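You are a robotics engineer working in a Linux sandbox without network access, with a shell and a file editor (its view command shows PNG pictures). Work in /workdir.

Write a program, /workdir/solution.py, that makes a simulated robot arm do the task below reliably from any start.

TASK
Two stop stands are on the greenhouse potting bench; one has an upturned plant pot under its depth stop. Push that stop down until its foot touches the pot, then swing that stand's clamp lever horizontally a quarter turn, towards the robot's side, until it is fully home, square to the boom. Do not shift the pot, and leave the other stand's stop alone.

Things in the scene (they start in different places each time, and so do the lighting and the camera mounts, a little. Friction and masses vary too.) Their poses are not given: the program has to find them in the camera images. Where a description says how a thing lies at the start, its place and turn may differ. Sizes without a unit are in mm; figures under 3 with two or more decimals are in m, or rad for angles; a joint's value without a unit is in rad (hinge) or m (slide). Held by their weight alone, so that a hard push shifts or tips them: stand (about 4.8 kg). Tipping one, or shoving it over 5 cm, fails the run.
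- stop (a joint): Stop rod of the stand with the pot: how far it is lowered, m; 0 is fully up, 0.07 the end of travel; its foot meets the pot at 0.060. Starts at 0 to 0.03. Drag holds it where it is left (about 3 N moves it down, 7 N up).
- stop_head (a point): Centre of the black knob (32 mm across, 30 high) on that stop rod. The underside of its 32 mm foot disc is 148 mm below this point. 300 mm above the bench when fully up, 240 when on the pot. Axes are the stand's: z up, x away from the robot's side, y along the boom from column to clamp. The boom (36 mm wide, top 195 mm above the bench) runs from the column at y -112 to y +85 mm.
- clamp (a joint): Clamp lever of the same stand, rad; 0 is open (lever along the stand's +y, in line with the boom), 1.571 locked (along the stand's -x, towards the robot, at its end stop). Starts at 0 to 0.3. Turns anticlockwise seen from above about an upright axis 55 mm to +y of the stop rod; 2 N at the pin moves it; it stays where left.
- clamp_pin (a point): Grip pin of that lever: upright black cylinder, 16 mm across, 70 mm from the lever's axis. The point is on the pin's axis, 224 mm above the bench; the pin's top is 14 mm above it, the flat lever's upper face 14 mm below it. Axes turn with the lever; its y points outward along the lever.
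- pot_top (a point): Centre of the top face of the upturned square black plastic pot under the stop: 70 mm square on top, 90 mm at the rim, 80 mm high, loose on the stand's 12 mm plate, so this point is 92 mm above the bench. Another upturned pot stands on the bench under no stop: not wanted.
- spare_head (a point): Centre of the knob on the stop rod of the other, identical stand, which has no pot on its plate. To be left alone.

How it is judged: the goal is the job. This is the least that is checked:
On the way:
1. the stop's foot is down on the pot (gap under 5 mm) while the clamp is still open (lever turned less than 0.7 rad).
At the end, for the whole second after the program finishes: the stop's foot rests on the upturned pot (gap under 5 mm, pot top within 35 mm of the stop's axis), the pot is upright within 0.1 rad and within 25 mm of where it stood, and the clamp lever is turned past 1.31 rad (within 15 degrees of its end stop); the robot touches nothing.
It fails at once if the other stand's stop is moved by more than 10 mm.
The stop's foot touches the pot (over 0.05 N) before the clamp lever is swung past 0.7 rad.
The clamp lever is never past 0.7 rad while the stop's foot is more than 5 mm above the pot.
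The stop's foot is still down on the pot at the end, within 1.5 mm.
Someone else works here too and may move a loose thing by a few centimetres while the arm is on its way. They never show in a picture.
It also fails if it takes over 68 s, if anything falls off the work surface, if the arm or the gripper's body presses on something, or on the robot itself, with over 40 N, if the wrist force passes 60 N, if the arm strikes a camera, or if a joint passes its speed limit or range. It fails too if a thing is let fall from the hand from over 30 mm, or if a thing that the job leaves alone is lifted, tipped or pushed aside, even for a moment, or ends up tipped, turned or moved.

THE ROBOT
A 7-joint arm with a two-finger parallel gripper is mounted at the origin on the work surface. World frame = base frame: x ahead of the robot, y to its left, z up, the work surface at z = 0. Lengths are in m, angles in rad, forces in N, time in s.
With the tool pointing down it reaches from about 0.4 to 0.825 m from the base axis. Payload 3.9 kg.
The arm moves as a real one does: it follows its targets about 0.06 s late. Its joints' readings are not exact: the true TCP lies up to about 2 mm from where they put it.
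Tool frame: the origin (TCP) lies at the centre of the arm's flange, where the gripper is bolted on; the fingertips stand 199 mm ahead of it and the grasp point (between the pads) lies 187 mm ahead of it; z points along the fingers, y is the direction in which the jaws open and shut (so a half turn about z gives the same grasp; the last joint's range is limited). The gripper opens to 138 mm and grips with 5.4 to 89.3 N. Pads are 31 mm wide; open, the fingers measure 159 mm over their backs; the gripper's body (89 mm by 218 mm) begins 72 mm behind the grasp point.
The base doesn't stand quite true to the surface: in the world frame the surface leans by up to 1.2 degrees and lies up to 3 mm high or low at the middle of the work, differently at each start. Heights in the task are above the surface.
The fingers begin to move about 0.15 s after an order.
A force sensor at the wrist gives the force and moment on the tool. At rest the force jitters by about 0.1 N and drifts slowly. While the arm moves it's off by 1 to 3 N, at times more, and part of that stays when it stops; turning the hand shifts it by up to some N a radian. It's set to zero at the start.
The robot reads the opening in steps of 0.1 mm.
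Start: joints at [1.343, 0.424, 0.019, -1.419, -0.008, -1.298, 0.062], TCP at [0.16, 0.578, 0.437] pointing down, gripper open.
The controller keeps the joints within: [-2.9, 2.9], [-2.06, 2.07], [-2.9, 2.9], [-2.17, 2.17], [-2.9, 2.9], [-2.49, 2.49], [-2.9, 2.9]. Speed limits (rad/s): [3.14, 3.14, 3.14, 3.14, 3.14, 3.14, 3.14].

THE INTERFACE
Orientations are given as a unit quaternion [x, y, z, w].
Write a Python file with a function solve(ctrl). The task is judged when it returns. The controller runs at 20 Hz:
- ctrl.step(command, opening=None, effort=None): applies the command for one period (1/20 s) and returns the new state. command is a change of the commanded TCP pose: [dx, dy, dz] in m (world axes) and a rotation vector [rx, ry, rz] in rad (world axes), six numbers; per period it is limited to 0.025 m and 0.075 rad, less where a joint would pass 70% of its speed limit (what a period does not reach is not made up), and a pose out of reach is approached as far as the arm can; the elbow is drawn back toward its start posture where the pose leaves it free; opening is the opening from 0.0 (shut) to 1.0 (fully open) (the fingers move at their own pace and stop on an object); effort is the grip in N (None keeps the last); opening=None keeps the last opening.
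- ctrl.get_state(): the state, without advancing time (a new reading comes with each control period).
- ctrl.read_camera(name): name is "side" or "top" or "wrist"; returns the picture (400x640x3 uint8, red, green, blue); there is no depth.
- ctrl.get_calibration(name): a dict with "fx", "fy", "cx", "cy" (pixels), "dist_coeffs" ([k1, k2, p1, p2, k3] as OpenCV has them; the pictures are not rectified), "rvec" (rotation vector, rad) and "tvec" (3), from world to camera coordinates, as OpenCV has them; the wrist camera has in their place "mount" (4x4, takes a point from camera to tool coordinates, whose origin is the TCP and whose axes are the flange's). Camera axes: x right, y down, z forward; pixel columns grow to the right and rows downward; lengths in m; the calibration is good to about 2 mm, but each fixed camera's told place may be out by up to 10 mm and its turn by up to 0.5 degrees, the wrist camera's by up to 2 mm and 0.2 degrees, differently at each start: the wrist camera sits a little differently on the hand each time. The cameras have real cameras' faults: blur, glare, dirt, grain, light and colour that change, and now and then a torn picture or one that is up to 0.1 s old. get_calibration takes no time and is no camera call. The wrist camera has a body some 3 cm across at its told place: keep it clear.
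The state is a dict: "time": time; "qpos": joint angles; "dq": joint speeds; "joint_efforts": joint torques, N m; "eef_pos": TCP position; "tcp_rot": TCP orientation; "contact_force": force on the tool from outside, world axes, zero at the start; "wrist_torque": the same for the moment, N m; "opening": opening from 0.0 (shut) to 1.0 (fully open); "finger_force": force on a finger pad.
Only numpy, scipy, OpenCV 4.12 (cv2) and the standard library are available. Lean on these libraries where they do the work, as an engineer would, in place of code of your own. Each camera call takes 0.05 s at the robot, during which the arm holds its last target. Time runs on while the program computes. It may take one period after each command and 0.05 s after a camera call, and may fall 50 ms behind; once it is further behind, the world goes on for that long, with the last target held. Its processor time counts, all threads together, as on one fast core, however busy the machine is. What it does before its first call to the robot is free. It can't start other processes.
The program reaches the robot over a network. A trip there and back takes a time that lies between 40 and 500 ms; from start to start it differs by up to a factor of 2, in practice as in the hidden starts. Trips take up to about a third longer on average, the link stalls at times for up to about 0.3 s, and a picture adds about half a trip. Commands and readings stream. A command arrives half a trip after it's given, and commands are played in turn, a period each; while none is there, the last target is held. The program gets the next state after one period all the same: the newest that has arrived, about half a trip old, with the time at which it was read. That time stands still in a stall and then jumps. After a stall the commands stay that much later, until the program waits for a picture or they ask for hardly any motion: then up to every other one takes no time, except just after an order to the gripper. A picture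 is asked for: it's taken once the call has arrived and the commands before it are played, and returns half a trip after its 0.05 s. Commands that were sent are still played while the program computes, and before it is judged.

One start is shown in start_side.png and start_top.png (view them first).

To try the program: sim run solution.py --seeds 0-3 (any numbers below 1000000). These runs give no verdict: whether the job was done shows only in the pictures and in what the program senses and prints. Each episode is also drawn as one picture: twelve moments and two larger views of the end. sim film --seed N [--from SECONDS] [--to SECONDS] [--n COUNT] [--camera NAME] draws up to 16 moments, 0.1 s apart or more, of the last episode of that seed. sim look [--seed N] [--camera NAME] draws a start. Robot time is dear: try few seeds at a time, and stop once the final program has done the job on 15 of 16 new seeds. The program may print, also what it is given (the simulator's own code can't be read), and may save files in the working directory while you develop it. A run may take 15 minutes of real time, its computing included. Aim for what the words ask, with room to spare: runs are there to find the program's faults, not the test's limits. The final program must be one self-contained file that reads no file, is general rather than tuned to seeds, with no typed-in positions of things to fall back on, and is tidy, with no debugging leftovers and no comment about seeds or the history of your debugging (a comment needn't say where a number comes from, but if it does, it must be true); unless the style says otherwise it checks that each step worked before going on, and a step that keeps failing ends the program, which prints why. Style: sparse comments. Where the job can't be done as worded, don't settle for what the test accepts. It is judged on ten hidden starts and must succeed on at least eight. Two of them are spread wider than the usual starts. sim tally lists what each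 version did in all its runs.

View /workdir/start_side.png

View /workdir/start_top.png

```bash
cd /workdir; ls -la; sim --help; sim run --help; sim look --help; nproc; python3 -c "import scipy,cv2;print(scipy.__version__,cv2.__version__)"
```

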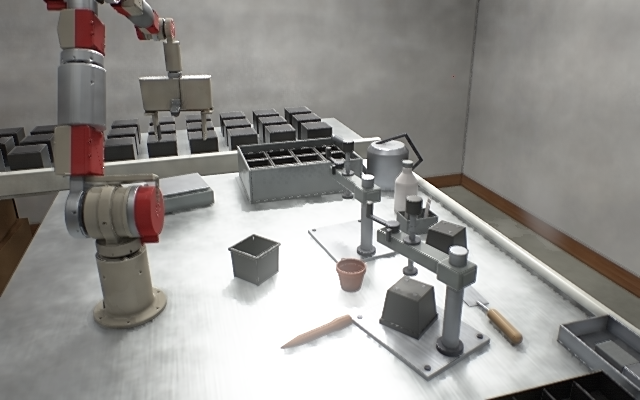

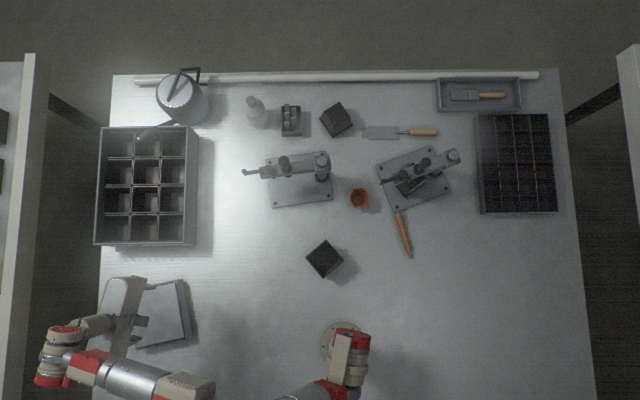

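```text
total 652
drwxr-xr-x  3 agent agent   4096 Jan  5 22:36 .
drwxr-xr-x 23 root  root    4096 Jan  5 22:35 ..
drwxr-xr-x  2 agent agent   4096 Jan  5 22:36 pics
-rw-r--r--  1 agent agent 292156 Jan  1  1970 start_side.png
-rw-r--r--  1 agent agent 357301 Jan  1  1970 start_top.png
usage: sim [-h] {run,look,film,tally} ...

positional arguments:
  {run,look,film,tally}

options:
  -h, --help            show this help message and exit
usage: sim run [-h] [--seeds SEEDS] [--film] program

positional arguments:
  program

options:
  -h, --help     show this help message and exit
  --seeds SEEDS
  --film
usage: sim look [-h] [--seed SEED] [--camera CAMERA]

options:
  -h, --help       show this help message and exit
  --seed SEED
  --camera CAMERA
4
1.16.1 4.12.0
```

```bash
cd /workdir; for s in 0 1 2 3 4 5 6 7; do sim look --seed $s --camera top; done; sim look --seed 0 --camera wrist;  sim look --seed 1; ls pics
```

```text
picture: /workdir/pics/look_1.png
picture: /workdir/pics/look_2.png
picture: /workdir/pics/look_3.png
picture: /workdir/pics/look_4.png
picture: /workdir/pics/look_5.png
picture: /workdir/pics/look_6.png
picture: /workdir/pics/look_7.png
picture: /workdir/pics/look_8.png
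picture: /workdir/pics/look_9.png
picture: /workdir/pics/look_10.png
look_1.png
look_10.png
look_2.png
look_3.png
look_4.png
look_5.png
look_6.png
look_7.png
look_8.png
look_9.png
```

```bash
cd /workdir; python3 -c "
import cv2,numpy as np
I=[cv2.imread(f'pics/look_{i}.png') for i in range(1,11)]
print([i.shape for i in I])
cv2.imwrite('m.png',np.vstack([np.hstack(I[i:i+2]) for i in range(0,8,2)]))"
```

View /workdir/m.png

View /workdir/pics/look_9.png

View /workdir/pics/look_10.png

```text
[(400, 640, 3), (400, 640, 3), (400, 640, 3), (400, 640, 3), (400, 640, 3), (400, 640, 3), (400, 640, 3), (400, 640, 3), (400, 640, 3), (400, 640, 3)]
```

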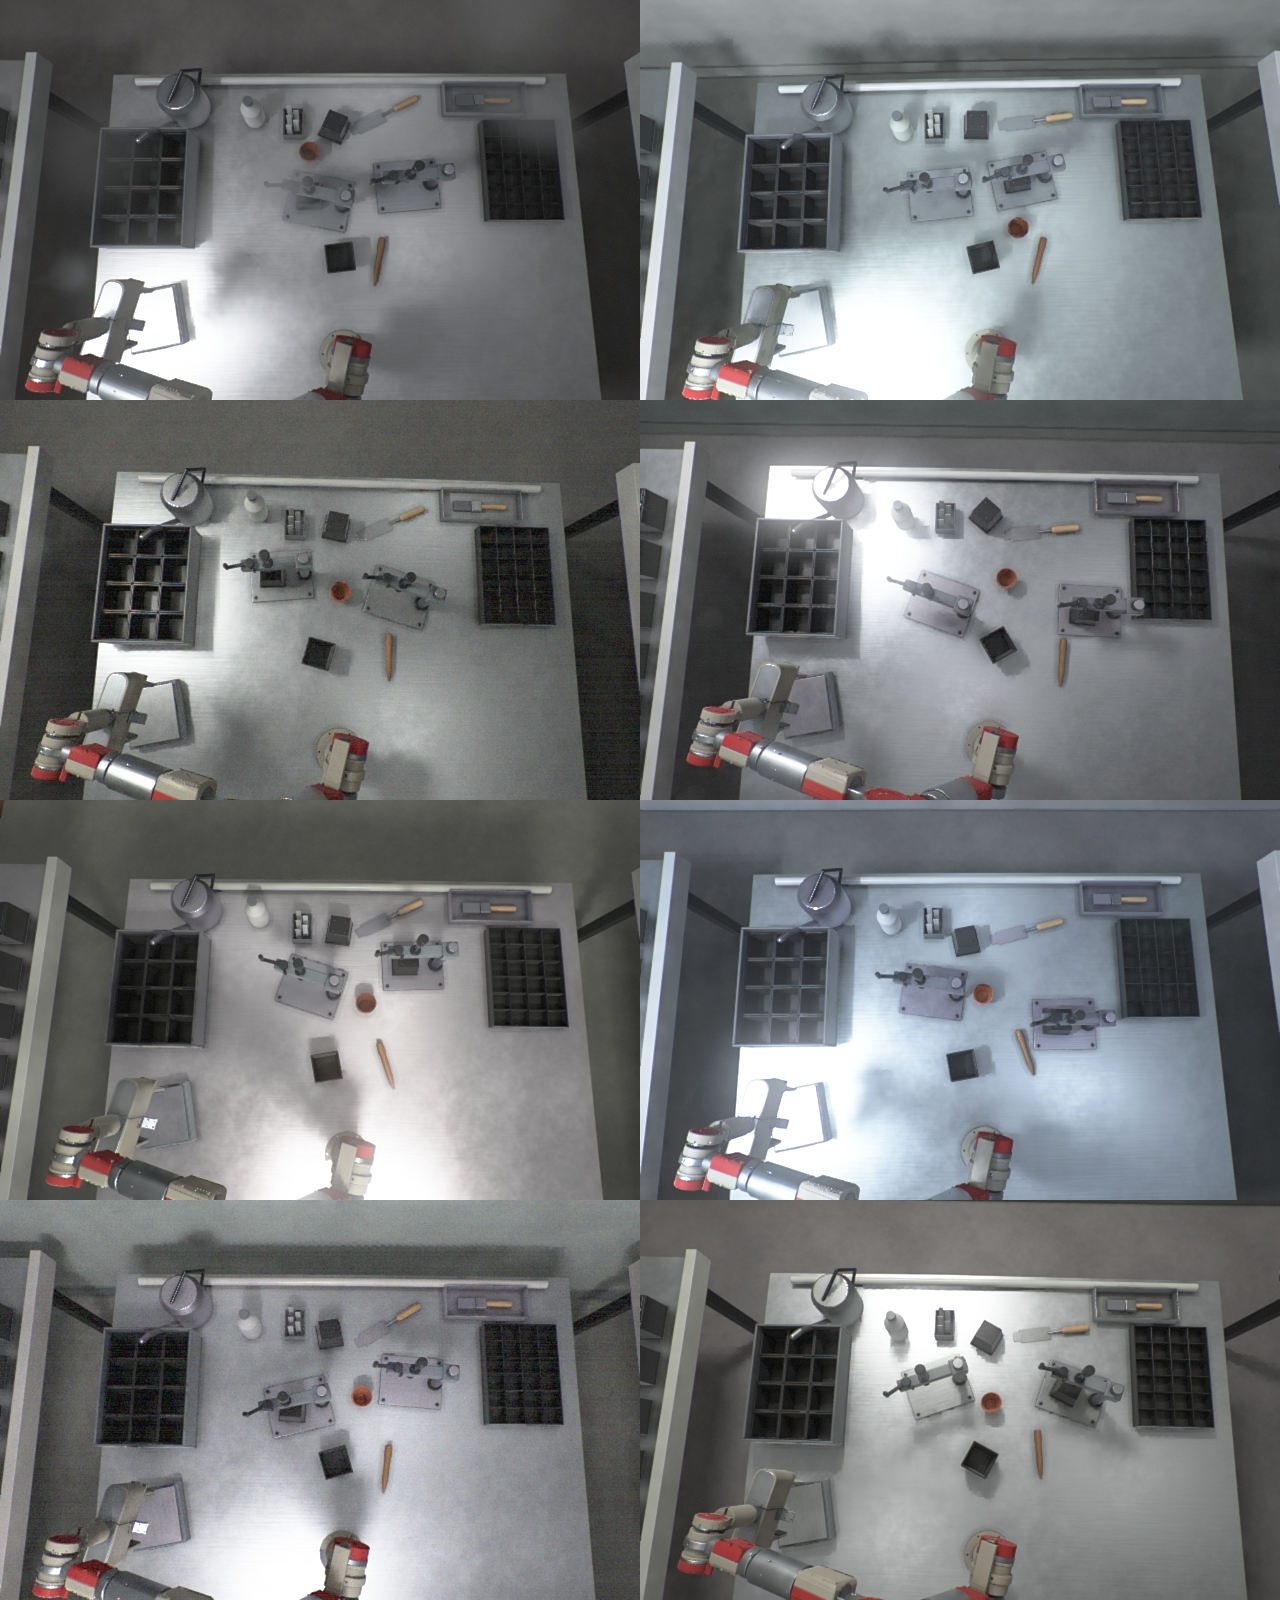

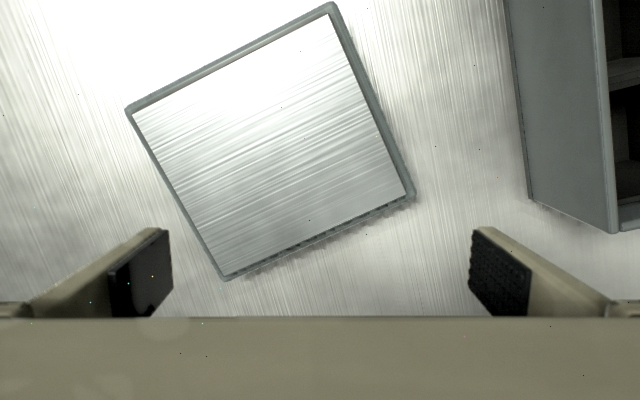

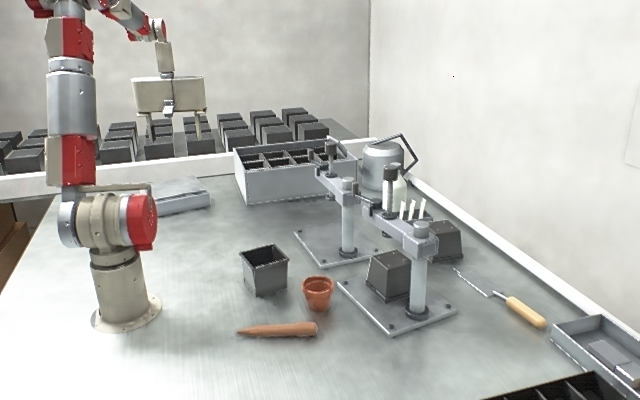

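```bash
cd /workdir; mkdir -p data; cat > p0.py <<'E'
import numpy as np, pickle, time
def solve(ctrl):
    s=ctrl.get_state(); print(s)
    for n in ("side","top","wrist"):
        print(n,ctrl.get_calibration(n))
    for n in ("side","top"):
        ctrl.read_camera(n); print(ctrl.get_state()['time'])
E
sim run p0.py --seeds 0
```

```text
seed 0: ran (1.82 s)
  peaks (forces smoothed over 0.04 s; joint_speed as a share of its limit): {'wrist_N': 0.64, 'joint_speed': 0.01}
  printed:
    {'time': 0.0, 'qpos': array([ 1.34471028,  0.43387604,  0.02599335, -1.42045732, -0.0032324 ,
           -1.29540049,  0.05830864]), 'dq': array([-0.00271917, -0.01173383, -0.00292963,  0.0104579 , -0.00205777,
            0.02129173,  0.00287989]), 'joint_efforts': array([-6.18934050e-02, -2.86031703e+01, -1.67338906e+00,  2.00855596e+01,
           -9.51795187e-01, -1.45442783e-01,  1.35601493e-02]), 'eef_pos': array([0.15563803, 0.58187207, 0.43066133]), 'tcp_rot': array([ 7.92754407e-01,  6.09515493e-01, -5.58577464e-03, -3.36725927e-04]), 'contact_force': array([0., 0., 0.]), 'wrist_torque': array([-0.00264676, -0.00171202, -0.00398115]), 'finger_force': 0.0, 'opening': 1.0002762029364733}
    side {'fx': 494.19, 'fy': 494.19, 'cx': 316.42, 'cy': 177.2, 'dist_coeffs': array([0., 0., 0., 0., 0.]), 'rvec': array([ 1.88570368, -0.25586124,  0.18646894]), 'tvec': array([-0.44659702,  0.28166426,  1.11704409])}
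    top {'fx': 391.46, 'fy': 391.02, 'cx': 321.97, 'cy': 201.88, 'dist_coeffs': array([-0.05175,  0.06278,  0.00049,  0.00097, -0.02126]), 'rvec': array([ 2.12653807, -2.14982614,  0.15369129]), 'tvec': array([0.07390745, 0.51110256, 1.30054193])}
    wrist {'fx': 406.5611111111111, 'fy': 406.5611111111111, 'cx': 320.32222222222225, 'cy': 202.72222222222223, 'dist_coeffs': array([0., 0., 0., 0., 0.]), 'mount': array([[-6.43761061e-04, -9.74673492e-01, -2.23631770e-01,
             6.63011578e-02],
           [ 9.99999541e-01, -7.86203760e-04,  5.47914989e-04,
             1.36017481e-03],
           [-7.09858354e-04, -2.23631315e-01,  9.74673551e-01,
             2.17377990e-02],
           [ 0.00000000e+00,  0.00000000e+00,  0.00000000e+00,
             1.00000000e+00]])}
    0.1917
    0.4583
1 run
```

```bash
cd /workdir; cat > p1.py <<'E'
import numpy as np, pickle, time
from scipy.spatial.transform import Rotation as R
def rot(yaw,tilt=0): return R.from_euler('z',yaw)*R.from_euler('y',-tilt)*R.from_euler('x',np.pi)
def solve(ctrl):
    s=ctrl.get_state(); P=[s['eef_pos'].copy(),R.from_quat(s['tcp_rot'])]
    V=[]
    def snap(n):
        im=ctrl.read_camera(n); s=ctrl.get_state(); V.append((n,im,ctrl.get_calibration(n),s))
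        print(n,s['time'],(s['eef_pos']-P[0]).round(4),(R.from_quat(s['tcp_rot'])*P[1].inv()).as_rotvec().round(4),abs(s['dq']).max().round(3),s['contact_force'].round(1),s['qpos'].round(2))
    def move(p,r,op=None):
        d=np.array(p)-P[0]; w=(r*P[1].inv()).as_rotvec()
        n=int(max(np.linalg.norm(d)/.25,np.linalg.norm(w)/.7,.5)*20)+1
        u=np.linspace(0,1,n+1); u=np.diff(u*u*(3-2*u))
        for k in u: ctrl.step(np.r_[d*k,w*k],op)
        P[:]=[np.array(p),r]
        for k in range(6): ctrl.step(np.zeros(6))
    snap('top');snap('side')
    move([.42,.3,.6],rot(0,.5));snap('wrist')
    move([.42,0,.6],rot(0,.5));snap('wrist')
    move([.42,-.15,.52],rot(0,.6));snap('wrist')
    move([.62,-.15,.56],rot(0));snap('wrist')
    move([.62,.1,.56],rot(0));snap('wrist')
    move([.56,.1,.56],rot(-1.57));snap('wrist')
    move([.45,.1,.56],rot(-1.57),0.);snap('wrist');snap('wrist');snap('side')
    pickle.dump(V,open('data/a%d.pkl'%int(abs(ctrl.get_calibration('top')['tvec'][0])*1e6),'wb'))
E
sim run p1.py --seeds 0-1; ls data
```

```text
seed 0: ran (14.99 s)
  peaks (forces smoothed over 0.04 s; joint_speed as a share of its limit): {'wrist_N': 4.68, 'joint_speed': 0.46}
  printed:
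    top 0.1917 [0.0001 0.0003 0.0002] [ 0.0012 -0.0003  0.    ] 0.012 [-0.   0.5 -0.2] [ 1.34  0.43  0.03 -1.42 -0.   -1.29  0.06]
    side 0.4583 [0.0001 0.0003 0.0002] [ 0.0013 -0.0003  0.    ] 0.003 [ 0.   0.2 -0.1] [ 1.34  0.43  0.03 -1.42 -0.   -1.29  0.06]
    wrist 3.025 [0.0021 0.0006 0.0068] [-0.0011 -0.0089 -0.0034] 0.032 [0.5 0.2 0.6] [ 1.06  0.17 -0.34 -1.45 -0.3  -1.17  0.8 ]
    wrist 4.8333 [0.0046 0.0005 0.0073] [-0.0022 -0.0099 -0.0025] 0.025 [ 0.6 -0.1  0. ] [ 0.6  -0.06 -0.45 -1.63 -0.11 -1.06  0.18]
    wrist 6.1 [0.0081 0.0046 0.0055] [ 0.0034 -0.0069  0.0049] 0.046 [0.7 5.1 0.7] [ 0.22  0.03 -0.52 -1.75  0.27 -0.8  -0.44]
    wrist 7.575 [ 0.0061 -0.0033  0.0034] [-0.0072 -0.006  -0.0085] 0.017 [ 1.1 -0.5 -0.5] [-0.07  0.54 -0.24 -0.96  0.12 -1.65 -0.26]
    wrist 9.175 [ 0.0038 -0.0036  0.0078] [-0.0074 -0.0096 -0.01  ] 0.01 [ 0.7 -0.9 -0.2] [ 0.25  0.48 -0.09 -1.02  0.03 -1.64  0.19]
    wrist 12.0083 [ 0.0045 -0.0034  0.0066] [-0.0085  0.0066 -0.0104] 0.005 [ 0.1 -2.  -0.4] [ 0.35  0.37 -0.2  -1.19  0.06 -1.59  1.75]
    wrist 13.1333 [ 0.0042 -0.0034  0.0075] [-0.0067  0.0014 -0.0084] 0.006 [ 0.  -1.8 -0.2] [ 0.43  0.14 -0.17 -1.48  0.02 -1.52  1.84]
    wrist 13.375 [ 0.0039 -0.0037  0.0074] [-0.0074  0.0041 -0.0093] 0.005 [-0.1 -1.9 -0.4] [ 0.43  0.14 -0.17 -1.48  0.02 -1.53  1.84]
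    side 13.625 [ 0.004  -0.0037  0.0071] [-0.008   0.0058 -0.0097] 0.006 [-0.3 -1.9 -0.4] [ 0.43  0.14 -0.17 -1.48  0.02 -1.53  1.84]
seed 1: ran (15.32 s)
  peaks (forces smoothed over 0.04 s; joint_speed as a share of its limit): {'wrist_N': 4.58, 'joint_speed': 0.45}
  printed:
    top 0.1917 [-0.0002  0.0001  0.0001] [0.0003 0.0001 0.0002] 0.01 [-0.6  0.1 -0.1] [ 1.35  0.42  0.03 -1.42 -0.01 -1.29  0.06]
    side 0.4917 [-0.0003  0.0001  0.0001] [0.0003 0.     0.0004] 0.004 [-0.3  0.2  0.1] [ 1.35  0.42  0.03 -1.42 -0.01 -1.29  0.06]
    wrist 3.0917 [0.0035 0.0013 0.0008] [ 0.002   0.0024 -0.0054] 0.041 [-1.4  0.5 -0.9] [ 1.06  0.17 -0.34 -1.45 -0.29 -1.16  0.8 ]
    wrist 4.925 [0.0058 0.0006 0.0009] [ 0.0008  0.0018 -0.0065] 0.018 [-1.7  0.9 -0.3] [ 0.6  -0.05 -0.45 -1.64 -0.11 -1.06  0.18]
    wrist 6.225 [ 0.0092  0.0047 -0.0007] [0.0061 0.0046 0.0003] 0.082 [-2.5  0.8 -0.2] [ 0.21  0.03 -0.52 -1.76  0.27 -0.8  -0.43]
    wrist 7.725 [ 0.0072 -0.0023 -0.003 ] [-0.0046  0.0072 -0.0119] 0.019 [-1.3  0.1  0. ] [-0.07  0.54 -0.24 -0.97  0.12 -1.65 -0.25]
    wrist 9.375 [ 0.0049 -0.0023  0.0013] [-0.0056  0.0039 -0.0122] 0.009 [-1.7 -0.  -0. ] [ 0.25  0.48 -0.08 -1.03  0.03 -1.64  0.19]
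    wrist 12.2167 [ 0.0057 -0.0022  0.0006] [ 0.0028  0.0051 -0.013 ] 0.005 [-1.4  1.1  0.1] [ 0.35  0.37 -0.19 -1.2   0.07 -1.57  1.76]
    wrist 13.375 [ 0.0051 -0.0022  0.0012] [ 0.0034  0.0039 -0.011 ] 0.024 [-2.   1.3  0.2] [ 0.42  0.14 -0.17 -1.49  0.03 -1.51  1.84]
    wrist 13.6583 [ 0.0051 -0.0025  0.0011] [ 0.0034  0.0039 -0.0121] 0.005 [-1.6  1.2  0.1] [ 0.42  0.14 -0.17 -1.49  0.03 -1.51  1.84]
    side 13.9417 [ 0.0051 -0.0026  0.0011] [ 0.0034  0.0039 -0.0124] 0.002 [-1.6  1.2 -0.1] [ 0.42  0.14 -0.17 -1.49  0.03 -1.51  1.84]
seed 0 drawn, picture: /workdir/pics/film_3_0.png
seed 1 drawn, picture: /workdir/pics/film_3_1.png
2 run
a73907.pkl
a99758.pkl
```

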